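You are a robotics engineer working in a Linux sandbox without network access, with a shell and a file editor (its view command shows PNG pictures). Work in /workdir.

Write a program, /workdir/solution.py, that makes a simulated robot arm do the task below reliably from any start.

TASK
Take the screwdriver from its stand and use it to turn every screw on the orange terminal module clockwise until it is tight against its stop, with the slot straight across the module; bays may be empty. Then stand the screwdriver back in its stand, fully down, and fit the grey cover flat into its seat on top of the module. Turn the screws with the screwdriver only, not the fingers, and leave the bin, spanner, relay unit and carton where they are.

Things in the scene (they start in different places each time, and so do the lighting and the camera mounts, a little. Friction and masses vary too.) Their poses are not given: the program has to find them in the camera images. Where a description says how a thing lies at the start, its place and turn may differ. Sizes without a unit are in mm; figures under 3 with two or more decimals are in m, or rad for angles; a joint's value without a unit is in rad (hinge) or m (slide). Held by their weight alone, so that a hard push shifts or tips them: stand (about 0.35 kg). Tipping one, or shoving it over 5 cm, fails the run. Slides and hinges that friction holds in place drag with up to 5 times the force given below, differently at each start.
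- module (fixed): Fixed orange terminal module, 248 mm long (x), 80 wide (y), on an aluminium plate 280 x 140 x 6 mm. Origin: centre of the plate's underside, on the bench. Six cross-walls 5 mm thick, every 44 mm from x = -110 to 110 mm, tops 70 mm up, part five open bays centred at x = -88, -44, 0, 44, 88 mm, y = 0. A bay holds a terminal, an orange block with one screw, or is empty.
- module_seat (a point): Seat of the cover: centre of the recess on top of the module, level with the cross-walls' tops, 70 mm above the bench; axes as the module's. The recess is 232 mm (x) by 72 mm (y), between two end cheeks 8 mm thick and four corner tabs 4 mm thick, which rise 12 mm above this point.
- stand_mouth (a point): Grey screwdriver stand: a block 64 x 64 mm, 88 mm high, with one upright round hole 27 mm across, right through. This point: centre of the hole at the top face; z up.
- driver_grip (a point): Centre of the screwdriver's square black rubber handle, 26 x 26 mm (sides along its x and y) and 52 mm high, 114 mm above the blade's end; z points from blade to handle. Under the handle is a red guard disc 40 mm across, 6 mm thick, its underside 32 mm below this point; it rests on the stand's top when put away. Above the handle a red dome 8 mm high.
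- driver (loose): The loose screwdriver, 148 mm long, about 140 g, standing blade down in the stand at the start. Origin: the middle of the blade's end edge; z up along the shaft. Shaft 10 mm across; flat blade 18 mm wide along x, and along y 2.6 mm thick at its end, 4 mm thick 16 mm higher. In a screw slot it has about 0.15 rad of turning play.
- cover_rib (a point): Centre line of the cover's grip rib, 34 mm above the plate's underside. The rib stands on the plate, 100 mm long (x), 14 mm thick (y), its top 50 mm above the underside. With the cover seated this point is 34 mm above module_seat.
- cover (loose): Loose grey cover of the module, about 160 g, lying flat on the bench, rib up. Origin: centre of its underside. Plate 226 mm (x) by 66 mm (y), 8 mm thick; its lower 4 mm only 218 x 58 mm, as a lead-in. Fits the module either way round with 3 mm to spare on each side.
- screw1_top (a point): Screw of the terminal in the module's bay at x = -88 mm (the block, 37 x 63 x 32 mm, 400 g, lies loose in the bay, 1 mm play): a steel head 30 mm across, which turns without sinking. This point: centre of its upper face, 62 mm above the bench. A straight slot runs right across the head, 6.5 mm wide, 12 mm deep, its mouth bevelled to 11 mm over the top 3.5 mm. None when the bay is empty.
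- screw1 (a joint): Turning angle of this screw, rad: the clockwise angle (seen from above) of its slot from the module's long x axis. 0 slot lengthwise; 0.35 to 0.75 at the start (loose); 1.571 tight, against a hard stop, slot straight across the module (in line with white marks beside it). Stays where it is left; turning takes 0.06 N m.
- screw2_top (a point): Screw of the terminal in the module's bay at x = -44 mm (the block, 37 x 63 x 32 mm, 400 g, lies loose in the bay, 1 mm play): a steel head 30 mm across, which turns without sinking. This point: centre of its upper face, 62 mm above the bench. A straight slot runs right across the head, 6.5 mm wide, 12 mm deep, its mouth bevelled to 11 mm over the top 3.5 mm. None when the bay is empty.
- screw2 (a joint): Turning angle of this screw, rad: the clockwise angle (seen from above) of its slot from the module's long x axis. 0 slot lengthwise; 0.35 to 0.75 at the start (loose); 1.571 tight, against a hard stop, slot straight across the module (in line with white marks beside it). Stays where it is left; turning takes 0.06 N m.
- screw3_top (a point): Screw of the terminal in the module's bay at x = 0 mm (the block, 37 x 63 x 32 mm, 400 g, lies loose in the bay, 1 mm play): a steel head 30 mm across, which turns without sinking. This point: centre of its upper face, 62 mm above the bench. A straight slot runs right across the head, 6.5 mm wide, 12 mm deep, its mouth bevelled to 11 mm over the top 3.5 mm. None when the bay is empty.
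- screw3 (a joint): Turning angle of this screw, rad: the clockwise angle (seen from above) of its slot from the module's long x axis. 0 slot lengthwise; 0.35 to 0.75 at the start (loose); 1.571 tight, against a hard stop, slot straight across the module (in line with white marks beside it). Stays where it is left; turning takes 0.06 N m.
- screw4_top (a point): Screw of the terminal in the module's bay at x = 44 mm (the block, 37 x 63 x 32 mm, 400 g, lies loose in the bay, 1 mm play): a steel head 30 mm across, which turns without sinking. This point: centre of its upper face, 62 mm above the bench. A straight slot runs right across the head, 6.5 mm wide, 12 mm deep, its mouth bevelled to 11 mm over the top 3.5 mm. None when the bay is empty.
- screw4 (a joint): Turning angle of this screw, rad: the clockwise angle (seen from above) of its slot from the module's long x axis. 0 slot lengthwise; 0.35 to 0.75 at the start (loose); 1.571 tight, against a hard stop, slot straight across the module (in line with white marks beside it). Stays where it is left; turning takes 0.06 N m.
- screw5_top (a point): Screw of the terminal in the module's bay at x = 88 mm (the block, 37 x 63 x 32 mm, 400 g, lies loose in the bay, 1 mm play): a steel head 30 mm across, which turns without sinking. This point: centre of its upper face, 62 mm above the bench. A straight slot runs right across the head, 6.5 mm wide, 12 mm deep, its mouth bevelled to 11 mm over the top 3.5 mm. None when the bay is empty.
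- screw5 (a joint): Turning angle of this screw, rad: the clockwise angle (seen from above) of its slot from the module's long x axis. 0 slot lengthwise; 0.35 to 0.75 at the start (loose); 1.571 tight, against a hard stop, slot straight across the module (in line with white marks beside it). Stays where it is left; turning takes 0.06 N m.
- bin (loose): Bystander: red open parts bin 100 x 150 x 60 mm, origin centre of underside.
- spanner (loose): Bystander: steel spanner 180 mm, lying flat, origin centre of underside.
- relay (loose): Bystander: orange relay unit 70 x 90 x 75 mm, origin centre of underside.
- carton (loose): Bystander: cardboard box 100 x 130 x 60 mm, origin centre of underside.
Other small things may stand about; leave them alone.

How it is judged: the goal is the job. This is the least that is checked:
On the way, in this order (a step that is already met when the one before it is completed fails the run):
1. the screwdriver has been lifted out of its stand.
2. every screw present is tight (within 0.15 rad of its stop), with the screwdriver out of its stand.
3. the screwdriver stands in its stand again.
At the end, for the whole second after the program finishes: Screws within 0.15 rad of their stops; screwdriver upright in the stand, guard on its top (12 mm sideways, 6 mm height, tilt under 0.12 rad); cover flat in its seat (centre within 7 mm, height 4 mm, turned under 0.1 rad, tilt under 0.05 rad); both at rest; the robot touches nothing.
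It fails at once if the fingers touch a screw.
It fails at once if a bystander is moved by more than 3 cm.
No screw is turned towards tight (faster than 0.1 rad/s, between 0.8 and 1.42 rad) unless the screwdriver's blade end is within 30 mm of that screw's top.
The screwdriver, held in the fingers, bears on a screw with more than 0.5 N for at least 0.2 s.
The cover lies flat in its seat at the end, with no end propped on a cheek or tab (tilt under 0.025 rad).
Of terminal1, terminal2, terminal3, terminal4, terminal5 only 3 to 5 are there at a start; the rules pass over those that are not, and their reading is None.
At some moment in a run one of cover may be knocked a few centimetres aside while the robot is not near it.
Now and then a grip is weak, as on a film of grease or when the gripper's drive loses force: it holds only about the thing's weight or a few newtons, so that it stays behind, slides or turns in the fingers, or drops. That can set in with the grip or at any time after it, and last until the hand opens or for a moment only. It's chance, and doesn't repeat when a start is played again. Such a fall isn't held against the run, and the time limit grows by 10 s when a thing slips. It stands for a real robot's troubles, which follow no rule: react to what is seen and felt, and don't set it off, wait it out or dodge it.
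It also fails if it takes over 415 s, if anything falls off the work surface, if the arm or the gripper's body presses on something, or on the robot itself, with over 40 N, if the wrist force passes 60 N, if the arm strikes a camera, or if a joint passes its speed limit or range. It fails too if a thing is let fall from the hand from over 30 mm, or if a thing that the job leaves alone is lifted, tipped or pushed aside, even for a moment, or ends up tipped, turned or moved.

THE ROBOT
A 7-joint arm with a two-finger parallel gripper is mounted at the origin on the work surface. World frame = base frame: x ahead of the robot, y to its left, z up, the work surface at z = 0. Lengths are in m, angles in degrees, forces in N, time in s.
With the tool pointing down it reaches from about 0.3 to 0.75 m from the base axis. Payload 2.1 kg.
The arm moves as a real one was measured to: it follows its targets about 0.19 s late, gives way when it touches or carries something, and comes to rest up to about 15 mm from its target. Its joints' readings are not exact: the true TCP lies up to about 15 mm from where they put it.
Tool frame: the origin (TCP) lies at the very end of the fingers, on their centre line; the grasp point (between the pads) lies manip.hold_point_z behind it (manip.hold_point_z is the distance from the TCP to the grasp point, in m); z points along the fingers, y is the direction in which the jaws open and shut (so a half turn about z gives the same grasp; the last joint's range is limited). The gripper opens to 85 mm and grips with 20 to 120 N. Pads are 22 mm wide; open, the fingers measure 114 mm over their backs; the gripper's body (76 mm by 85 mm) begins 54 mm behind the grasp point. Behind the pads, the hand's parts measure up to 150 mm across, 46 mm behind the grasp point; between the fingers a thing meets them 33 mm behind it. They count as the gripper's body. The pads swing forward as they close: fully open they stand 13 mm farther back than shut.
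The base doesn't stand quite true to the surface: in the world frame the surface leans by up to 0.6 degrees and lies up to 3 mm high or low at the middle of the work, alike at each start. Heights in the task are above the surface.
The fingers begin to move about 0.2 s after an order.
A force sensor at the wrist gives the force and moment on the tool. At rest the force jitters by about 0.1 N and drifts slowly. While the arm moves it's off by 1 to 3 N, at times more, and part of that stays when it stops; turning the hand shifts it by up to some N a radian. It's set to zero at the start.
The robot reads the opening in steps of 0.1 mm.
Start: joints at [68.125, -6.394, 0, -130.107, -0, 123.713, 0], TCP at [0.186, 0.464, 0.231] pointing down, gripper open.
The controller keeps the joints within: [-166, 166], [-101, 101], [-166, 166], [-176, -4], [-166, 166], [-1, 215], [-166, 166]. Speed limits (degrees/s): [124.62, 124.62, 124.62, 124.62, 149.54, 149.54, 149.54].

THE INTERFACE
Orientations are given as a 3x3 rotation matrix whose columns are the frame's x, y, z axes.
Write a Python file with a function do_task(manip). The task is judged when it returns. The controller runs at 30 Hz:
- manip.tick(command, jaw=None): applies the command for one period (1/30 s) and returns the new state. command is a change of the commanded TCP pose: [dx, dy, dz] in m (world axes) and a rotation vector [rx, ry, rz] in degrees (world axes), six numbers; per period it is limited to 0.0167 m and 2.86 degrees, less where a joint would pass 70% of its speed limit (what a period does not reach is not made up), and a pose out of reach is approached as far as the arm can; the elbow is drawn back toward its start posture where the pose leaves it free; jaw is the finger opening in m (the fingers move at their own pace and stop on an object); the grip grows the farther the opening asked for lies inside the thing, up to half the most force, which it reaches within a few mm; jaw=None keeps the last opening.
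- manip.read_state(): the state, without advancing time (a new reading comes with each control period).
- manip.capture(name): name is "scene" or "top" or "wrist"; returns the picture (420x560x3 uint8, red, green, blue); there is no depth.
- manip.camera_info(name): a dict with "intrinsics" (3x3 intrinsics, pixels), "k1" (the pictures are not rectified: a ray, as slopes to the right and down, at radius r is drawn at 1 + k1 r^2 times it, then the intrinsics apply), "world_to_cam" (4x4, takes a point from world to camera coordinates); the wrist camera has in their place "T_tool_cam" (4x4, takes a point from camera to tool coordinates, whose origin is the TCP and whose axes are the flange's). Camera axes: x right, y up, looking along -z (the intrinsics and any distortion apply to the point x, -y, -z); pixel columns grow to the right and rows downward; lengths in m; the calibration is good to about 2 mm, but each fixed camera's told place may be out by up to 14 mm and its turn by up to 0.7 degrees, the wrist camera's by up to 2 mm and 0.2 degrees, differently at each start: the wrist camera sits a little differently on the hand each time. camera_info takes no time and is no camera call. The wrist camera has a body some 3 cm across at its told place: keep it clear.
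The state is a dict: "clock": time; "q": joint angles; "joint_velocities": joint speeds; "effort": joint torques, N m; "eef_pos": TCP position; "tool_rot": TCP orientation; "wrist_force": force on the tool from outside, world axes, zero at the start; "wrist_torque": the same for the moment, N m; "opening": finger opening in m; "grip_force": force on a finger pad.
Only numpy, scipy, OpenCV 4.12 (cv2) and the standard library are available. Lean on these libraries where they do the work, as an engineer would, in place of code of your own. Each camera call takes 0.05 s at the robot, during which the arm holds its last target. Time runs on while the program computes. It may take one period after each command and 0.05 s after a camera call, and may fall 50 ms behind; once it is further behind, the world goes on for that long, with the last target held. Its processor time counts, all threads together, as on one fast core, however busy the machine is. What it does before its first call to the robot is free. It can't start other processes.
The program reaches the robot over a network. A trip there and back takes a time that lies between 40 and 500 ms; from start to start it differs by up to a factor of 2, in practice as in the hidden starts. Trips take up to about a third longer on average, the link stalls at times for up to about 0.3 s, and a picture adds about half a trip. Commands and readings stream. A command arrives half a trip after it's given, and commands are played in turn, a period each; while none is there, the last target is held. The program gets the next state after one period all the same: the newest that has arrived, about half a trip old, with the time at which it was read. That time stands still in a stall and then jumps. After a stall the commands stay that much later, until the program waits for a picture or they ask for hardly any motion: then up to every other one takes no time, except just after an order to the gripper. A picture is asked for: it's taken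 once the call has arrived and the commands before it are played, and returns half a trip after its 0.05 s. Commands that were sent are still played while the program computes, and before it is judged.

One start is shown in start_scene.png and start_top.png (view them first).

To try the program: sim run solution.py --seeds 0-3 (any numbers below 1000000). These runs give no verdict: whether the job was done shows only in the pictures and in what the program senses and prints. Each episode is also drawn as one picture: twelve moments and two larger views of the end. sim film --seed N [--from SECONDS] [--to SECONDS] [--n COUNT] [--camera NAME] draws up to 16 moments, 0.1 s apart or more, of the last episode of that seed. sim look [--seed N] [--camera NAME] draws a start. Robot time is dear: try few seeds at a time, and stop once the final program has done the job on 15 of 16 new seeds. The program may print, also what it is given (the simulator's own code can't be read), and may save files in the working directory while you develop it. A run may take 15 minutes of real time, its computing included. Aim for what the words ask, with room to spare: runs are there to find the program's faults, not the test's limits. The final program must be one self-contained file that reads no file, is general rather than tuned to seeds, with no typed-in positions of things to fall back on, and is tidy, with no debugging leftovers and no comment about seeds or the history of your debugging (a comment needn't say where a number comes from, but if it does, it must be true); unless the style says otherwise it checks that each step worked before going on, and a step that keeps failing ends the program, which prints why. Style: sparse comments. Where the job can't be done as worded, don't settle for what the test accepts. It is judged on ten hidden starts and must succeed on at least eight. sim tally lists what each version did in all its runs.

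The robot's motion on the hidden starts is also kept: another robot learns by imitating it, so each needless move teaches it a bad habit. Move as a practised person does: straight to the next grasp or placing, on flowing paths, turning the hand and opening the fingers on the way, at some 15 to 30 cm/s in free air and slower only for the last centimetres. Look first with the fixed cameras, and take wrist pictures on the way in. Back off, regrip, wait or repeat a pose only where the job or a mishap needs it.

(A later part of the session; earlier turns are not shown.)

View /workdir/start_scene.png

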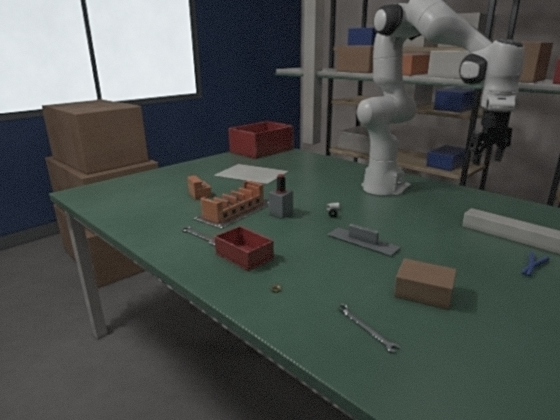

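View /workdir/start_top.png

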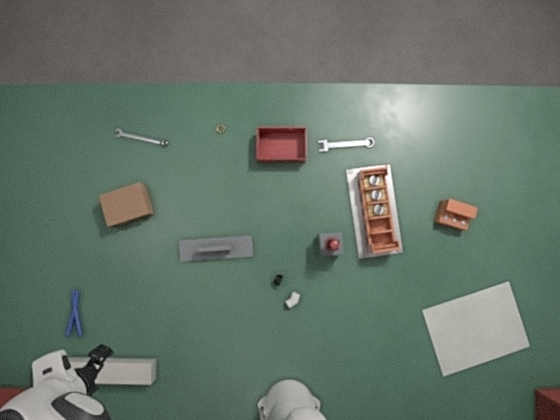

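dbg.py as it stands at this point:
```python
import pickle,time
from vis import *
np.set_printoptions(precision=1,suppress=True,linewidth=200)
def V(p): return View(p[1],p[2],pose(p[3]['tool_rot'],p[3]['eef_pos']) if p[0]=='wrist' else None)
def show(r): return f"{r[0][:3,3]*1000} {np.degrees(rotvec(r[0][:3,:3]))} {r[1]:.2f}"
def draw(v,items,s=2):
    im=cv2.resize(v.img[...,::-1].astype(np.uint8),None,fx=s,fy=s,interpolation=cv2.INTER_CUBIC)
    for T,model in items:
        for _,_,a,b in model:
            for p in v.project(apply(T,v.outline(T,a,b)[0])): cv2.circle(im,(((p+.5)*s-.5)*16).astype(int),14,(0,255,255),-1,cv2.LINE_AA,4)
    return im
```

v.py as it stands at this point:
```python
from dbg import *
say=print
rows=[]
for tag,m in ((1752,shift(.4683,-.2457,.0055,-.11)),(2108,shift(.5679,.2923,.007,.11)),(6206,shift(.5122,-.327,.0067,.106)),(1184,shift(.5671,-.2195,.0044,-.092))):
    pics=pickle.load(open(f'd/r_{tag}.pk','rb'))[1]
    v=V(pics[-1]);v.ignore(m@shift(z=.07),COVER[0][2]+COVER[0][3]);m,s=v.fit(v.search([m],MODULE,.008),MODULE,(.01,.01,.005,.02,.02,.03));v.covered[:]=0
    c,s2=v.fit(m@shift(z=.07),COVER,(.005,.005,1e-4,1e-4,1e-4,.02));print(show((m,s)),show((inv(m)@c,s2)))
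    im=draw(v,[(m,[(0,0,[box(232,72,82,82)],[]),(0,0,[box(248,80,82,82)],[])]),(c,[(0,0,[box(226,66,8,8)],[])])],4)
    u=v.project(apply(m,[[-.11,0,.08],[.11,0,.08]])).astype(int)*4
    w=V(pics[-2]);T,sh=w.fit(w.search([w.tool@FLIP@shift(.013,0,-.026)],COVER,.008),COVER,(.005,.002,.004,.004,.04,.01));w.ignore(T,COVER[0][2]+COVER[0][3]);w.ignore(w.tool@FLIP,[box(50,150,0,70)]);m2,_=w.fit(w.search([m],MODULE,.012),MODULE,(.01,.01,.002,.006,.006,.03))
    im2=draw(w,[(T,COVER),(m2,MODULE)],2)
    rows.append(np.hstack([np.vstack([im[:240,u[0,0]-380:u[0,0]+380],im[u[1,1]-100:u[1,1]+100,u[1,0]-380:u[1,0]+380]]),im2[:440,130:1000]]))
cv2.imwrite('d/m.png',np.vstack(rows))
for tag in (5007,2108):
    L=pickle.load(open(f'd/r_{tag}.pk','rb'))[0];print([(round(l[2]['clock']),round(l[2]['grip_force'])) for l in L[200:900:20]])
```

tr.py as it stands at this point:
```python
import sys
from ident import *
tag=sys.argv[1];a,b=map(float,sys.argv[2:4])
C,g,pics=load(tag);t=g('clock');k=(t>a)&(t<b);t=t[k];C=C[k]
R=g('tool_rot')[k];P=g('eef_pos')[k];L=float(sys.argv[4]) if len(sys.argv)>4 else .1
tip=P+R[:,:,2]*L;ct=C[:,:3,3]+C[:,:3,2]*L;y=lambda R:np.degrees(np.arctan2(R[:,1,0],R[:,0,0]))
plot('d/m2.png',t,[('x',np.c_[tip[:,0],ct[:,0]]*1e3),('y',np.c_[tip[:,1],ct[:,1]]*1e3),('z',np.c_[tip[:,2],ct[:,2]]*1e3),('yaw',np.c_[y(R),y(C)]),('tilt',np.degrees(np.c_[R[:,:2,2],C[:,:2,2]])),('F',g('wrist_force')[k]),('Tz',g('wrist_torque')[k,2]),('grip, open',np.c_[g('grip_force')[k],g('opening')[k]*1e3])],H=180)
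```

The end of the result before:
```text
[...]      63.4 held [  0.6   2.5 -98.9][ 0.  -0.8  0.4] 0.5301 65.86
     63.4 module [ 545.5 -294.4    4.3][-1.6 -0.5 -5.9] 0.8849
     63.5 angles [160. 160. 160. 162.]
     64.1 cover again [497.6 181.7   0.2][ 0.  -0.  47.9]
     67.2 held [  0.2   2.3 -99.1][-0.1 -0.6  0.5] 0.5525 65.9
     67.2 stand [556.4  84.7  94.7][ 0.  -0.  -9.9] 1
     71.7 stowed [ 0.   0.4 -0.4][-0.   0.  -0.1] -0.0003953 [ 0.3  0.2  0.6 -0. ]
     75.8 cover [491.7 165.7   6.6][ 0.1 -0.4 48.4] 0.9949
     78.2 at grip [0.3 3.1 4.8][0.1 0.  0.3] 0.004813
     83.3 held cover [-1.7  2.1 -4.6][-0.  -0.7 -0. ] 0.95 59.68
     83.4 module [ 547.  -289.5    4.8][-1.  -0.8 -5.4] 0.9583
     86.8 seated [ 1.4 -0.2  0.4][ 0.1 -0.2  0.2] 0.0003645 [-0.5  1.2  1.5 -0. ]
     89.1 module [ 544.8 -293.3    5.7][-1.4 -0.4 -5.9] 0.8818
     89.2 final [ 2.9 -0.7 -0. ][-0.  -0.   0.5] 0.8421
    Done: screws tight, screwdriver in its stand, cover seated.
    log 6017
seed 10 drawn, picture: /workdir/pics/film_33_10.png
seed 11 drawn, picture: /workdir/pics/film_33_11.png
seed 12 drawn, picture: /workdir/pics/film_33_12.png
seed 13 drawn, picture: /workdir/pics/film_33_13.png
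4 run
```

```bash
cd /workdir; cat > v.py <<'E'
from dbg import *
def near(tag,t):
    pics=pickle.load(open(f'd/r_{tag}.pk','rb'))[1];return min(pics,key=lambda p:abs(p[3]['clock']-t))
o=[near(*a)[1][...,::-1] for a in ((3657,13.5),(3657,17),(3657,23.3),(2067,6.2),(2067,15),(2067,17.9),(2067,34.5),(2067,43.6),(5777,39.5),(5777,62.2),(3657,85),(5777,120.6))]
cv2.imwrite('d/m.png',np.vstack([np.hstack(o[i:i+3]) for i in range(0,12,3)]))
L=pickle.load(open(f'd/r_6017.pk','rb'))[0];print([(round(l[2]['clock'],2),round(l[2]['grip_force']),round(l[2]['opening']*1e3,1)) for l in L if 8.7<l[2]['clock']<9.8 or 13.7<l[2]['clock']<14.4])
E
python3 v.py; python3 tr.py 5777 113.5 125 0.024
```

View /workdir/d/m.png

View /workdir/d/m2.png

```text
[(8.71, 0, 48.0), (8.74, 0, 48.0), (8.78, 0, 48.0), (8.82, 0, 48.0), (8.84, 0, 48.0), (8.88, 0, 47.4), (8.92, 0, 42.1), (8.95, 0, 37.2), (8.98, 60, 33.0), (9.02, 59, 32.5), (9.04, 59, 32.4), (9.08, 59, 32.4), (9.12, 59, 32.4), (9.15, 59, 32.4), (9.18, 59, 32.4), (9.22, 59, 32.4), (9.25, 59, 32.4), (9.28, 59, 32.4), (9.31, 59, 32.4), (9.35, 59, 32.4), (9.38, 59, 32.4), (9.41, 59, 32.4), (9.45, 59, 32.4), (9.48, 59, 32.4), (9.52, 59, 32.4), (9.55, 59, 32.4), (9.58, 59, 32.4), (9.62, 59, 32.4), (9.64, 28, 32.9), (9.66, 0, 34.8), (9.72, 0, 43.1), (9.75, 0, 48.1), (9.78, 0, 49.8), (13.74, 59, 32.2), (13.77, 59, 32.2), (13.81, 59, 32.2), (13.84, 59, 32.2), (13.87, 59, 32.2), (13.9, 59, 32.2), (13.94, 59, 32.2), (13.97, 59, 32.2), (14.0, 59, 32.2), (14.04, 59, 32.2), (14.07, 59, 32.2), (14.11, 59, 32.2), (14.14, 59, 32.2), (14.18, 59, 32.2), (14.2, 0, 33.6), (14.23, 0, 38.0), (14.27, 0, 42.9), (14.29, 0, 46.7), (14.33, 0, 49.8), (14.36, 0, 49.9), (14.39, 0, 50.0)]
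```

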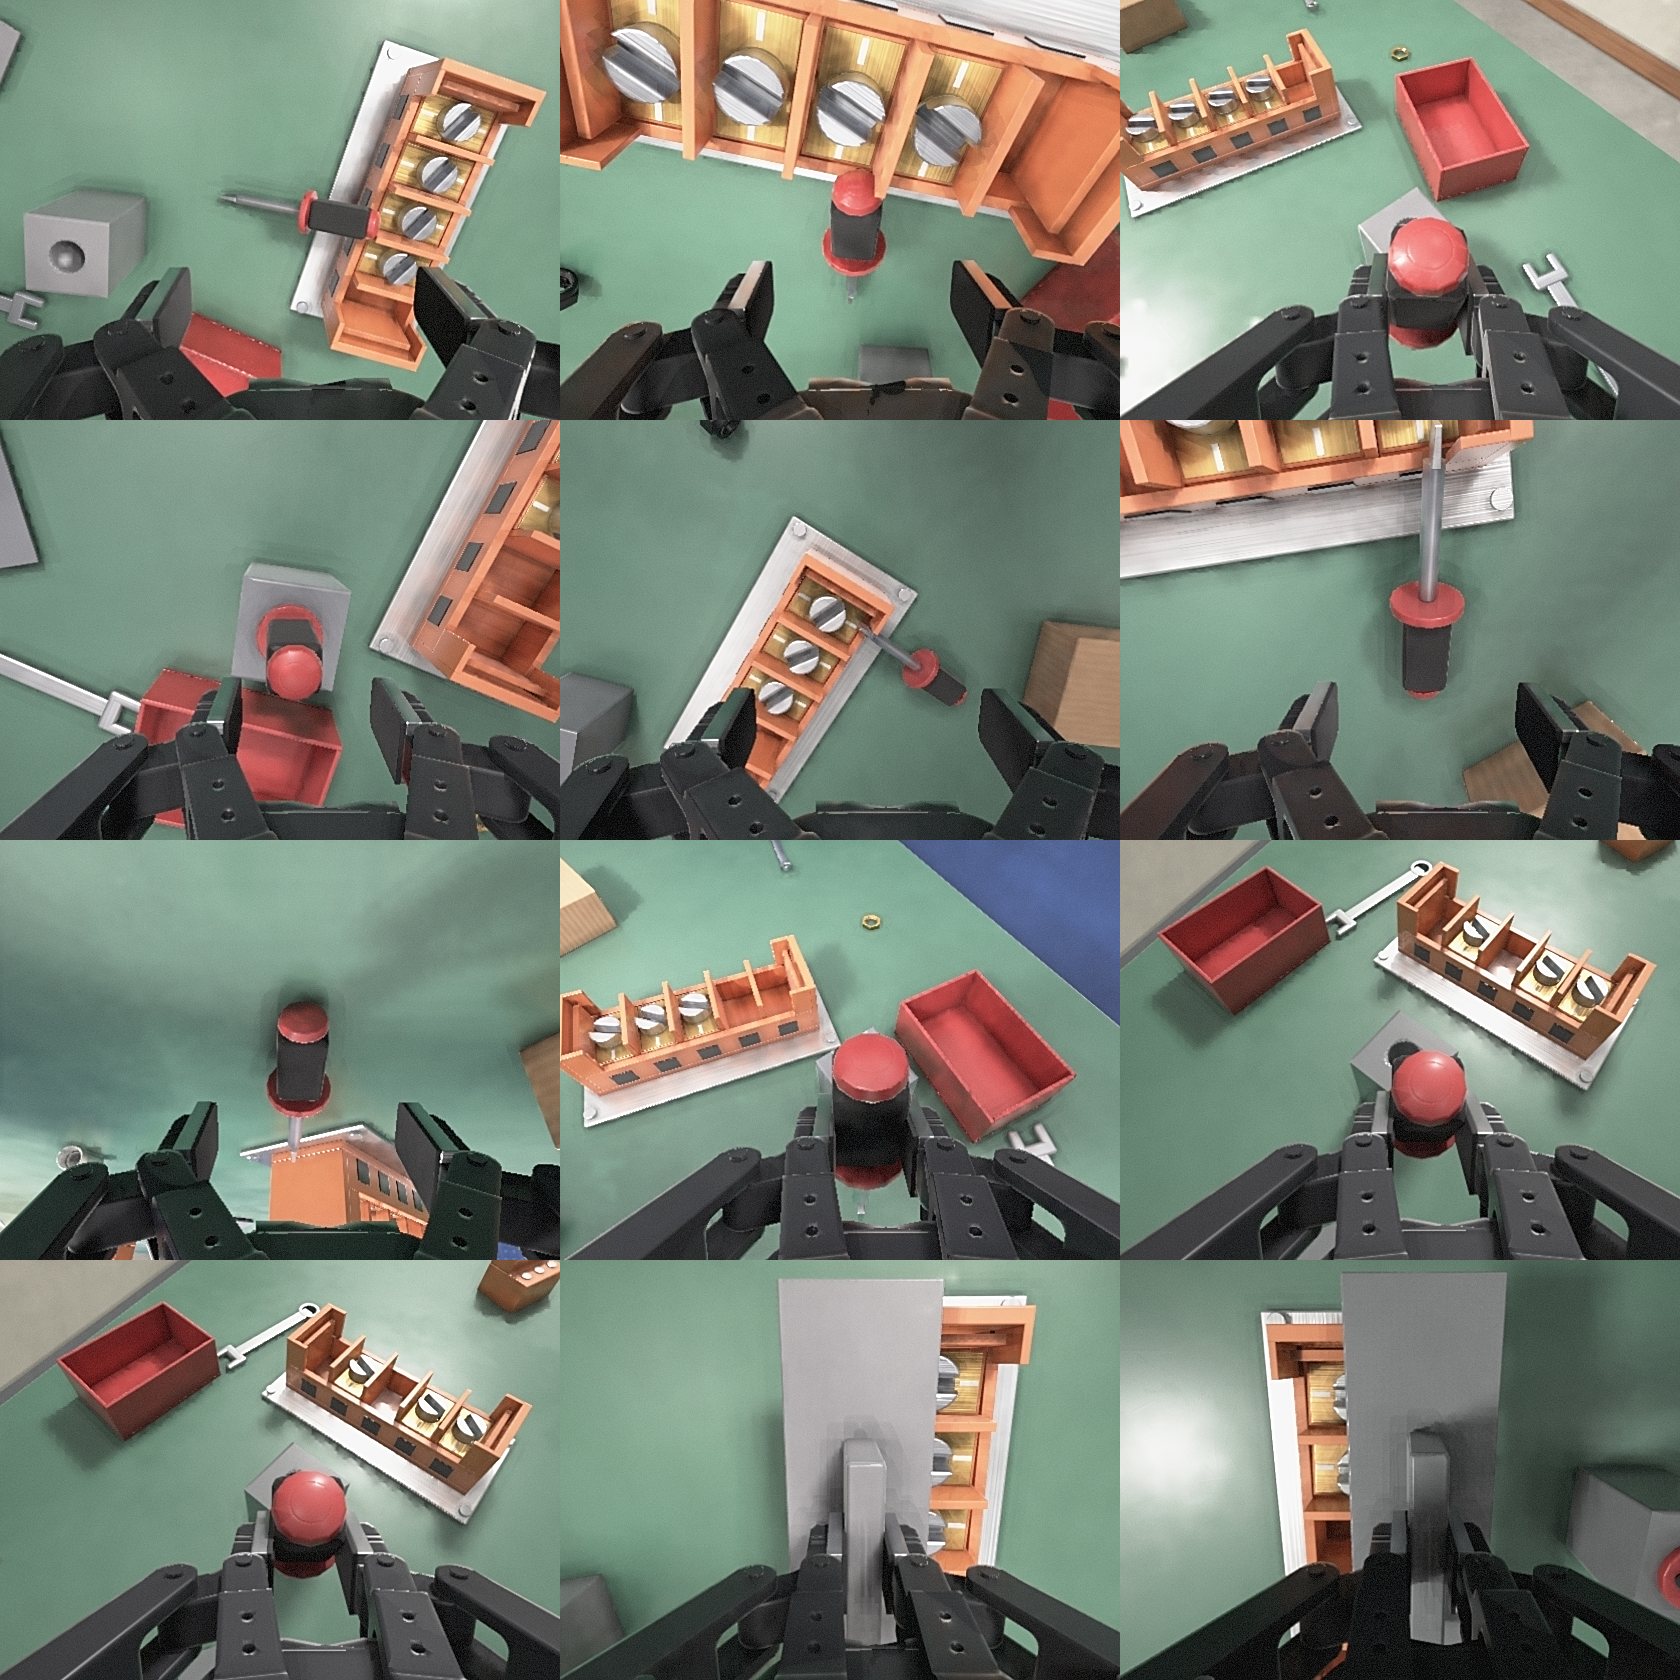

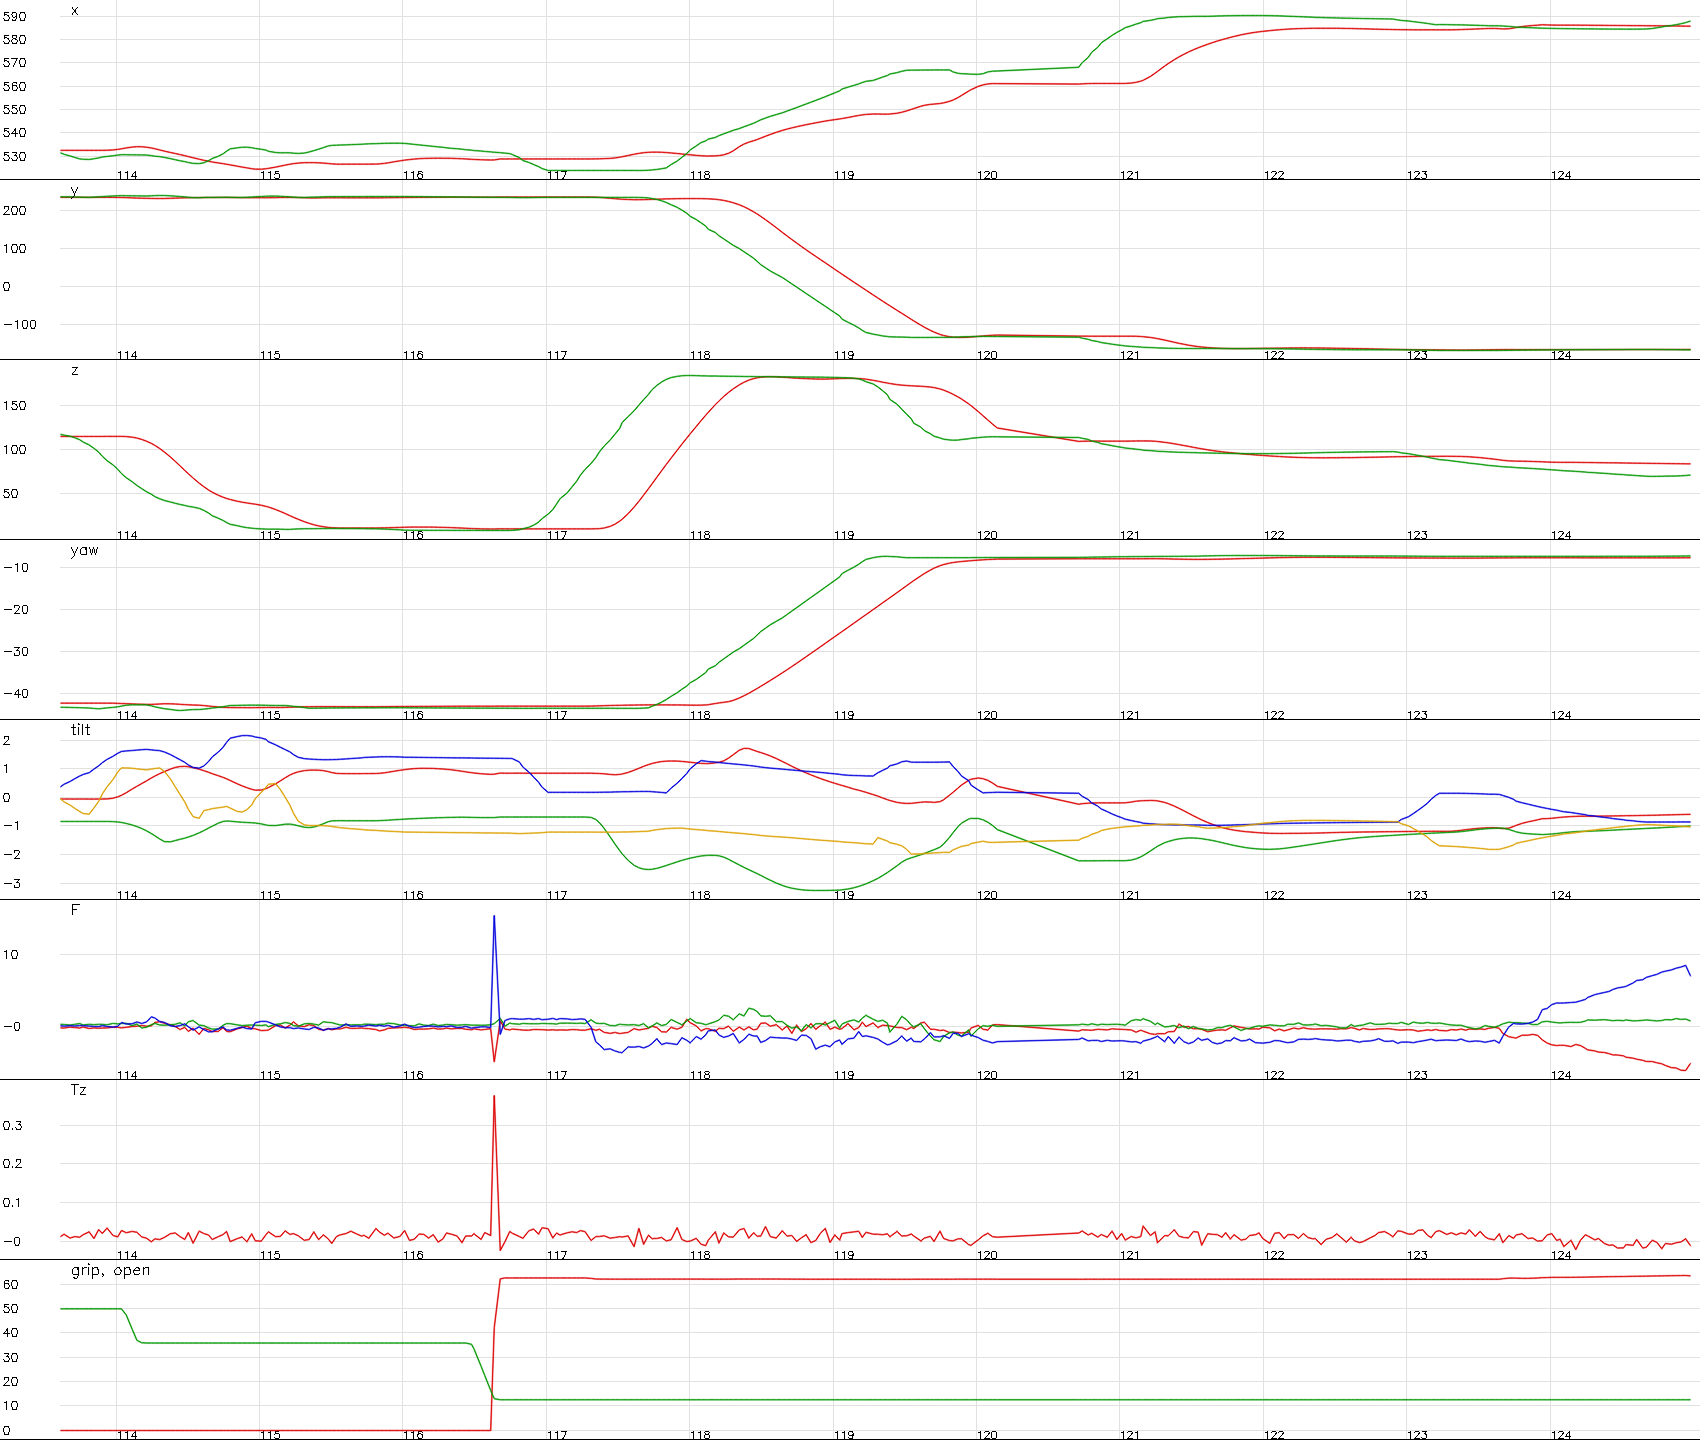

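```bash
cd /workdir; cat >> dbg.py <<'E'
say=print
def near(tag,t):
    pics=pickle.load(open(f'd/r_{tag}.pk','rb'))[1];return min(pics,key=lambda p:abs(p[3]['clock']-t))
E
cat > v.py <<'E'
from dbg import *
o=[]
for a in ((3657,85),(5777,120.6)):
    w=V(near(*a));w.ignore(w.tool@FLIP,[box(50,150,0,70)]);T,sh=w.fit(w.search([w.tool@FLIP@shift(.016,0,-.021)],COVER,.008),COVER,(.005,.002,.004,.004,.04,.01));print(show((FLIP@inv(w.tool)@T,sh)),near(*a)[3]['joint_velocities'])
    o.append(draw(w,[(T,COVER)],3)[:900,560:1260])
o.append(np.vstack([cv2.resize(near(6017,t)[1][130:280,200:350,::-1],None,fx=3,fy=3,interpolation=cv2.INTER_CUBIC) for t in (4,6.2)]))
cv2.imwrite('d/m.png',np.hstack(o))
E
python3 v.py
```

View /workdir/d/m.png

```text
[ 14.6  -0.3 -26.9] [-0.  -0.9  0.1] 0.82 [ 1.2 -0.2 -1.   0.   0.   0.2 -0.1]
[ 12.    0.9 -27.4] [ 0.  -1.   0.1] 0.87 [-0.1 -0.  -0.8  1.   0.8  0.  -0.8]
```

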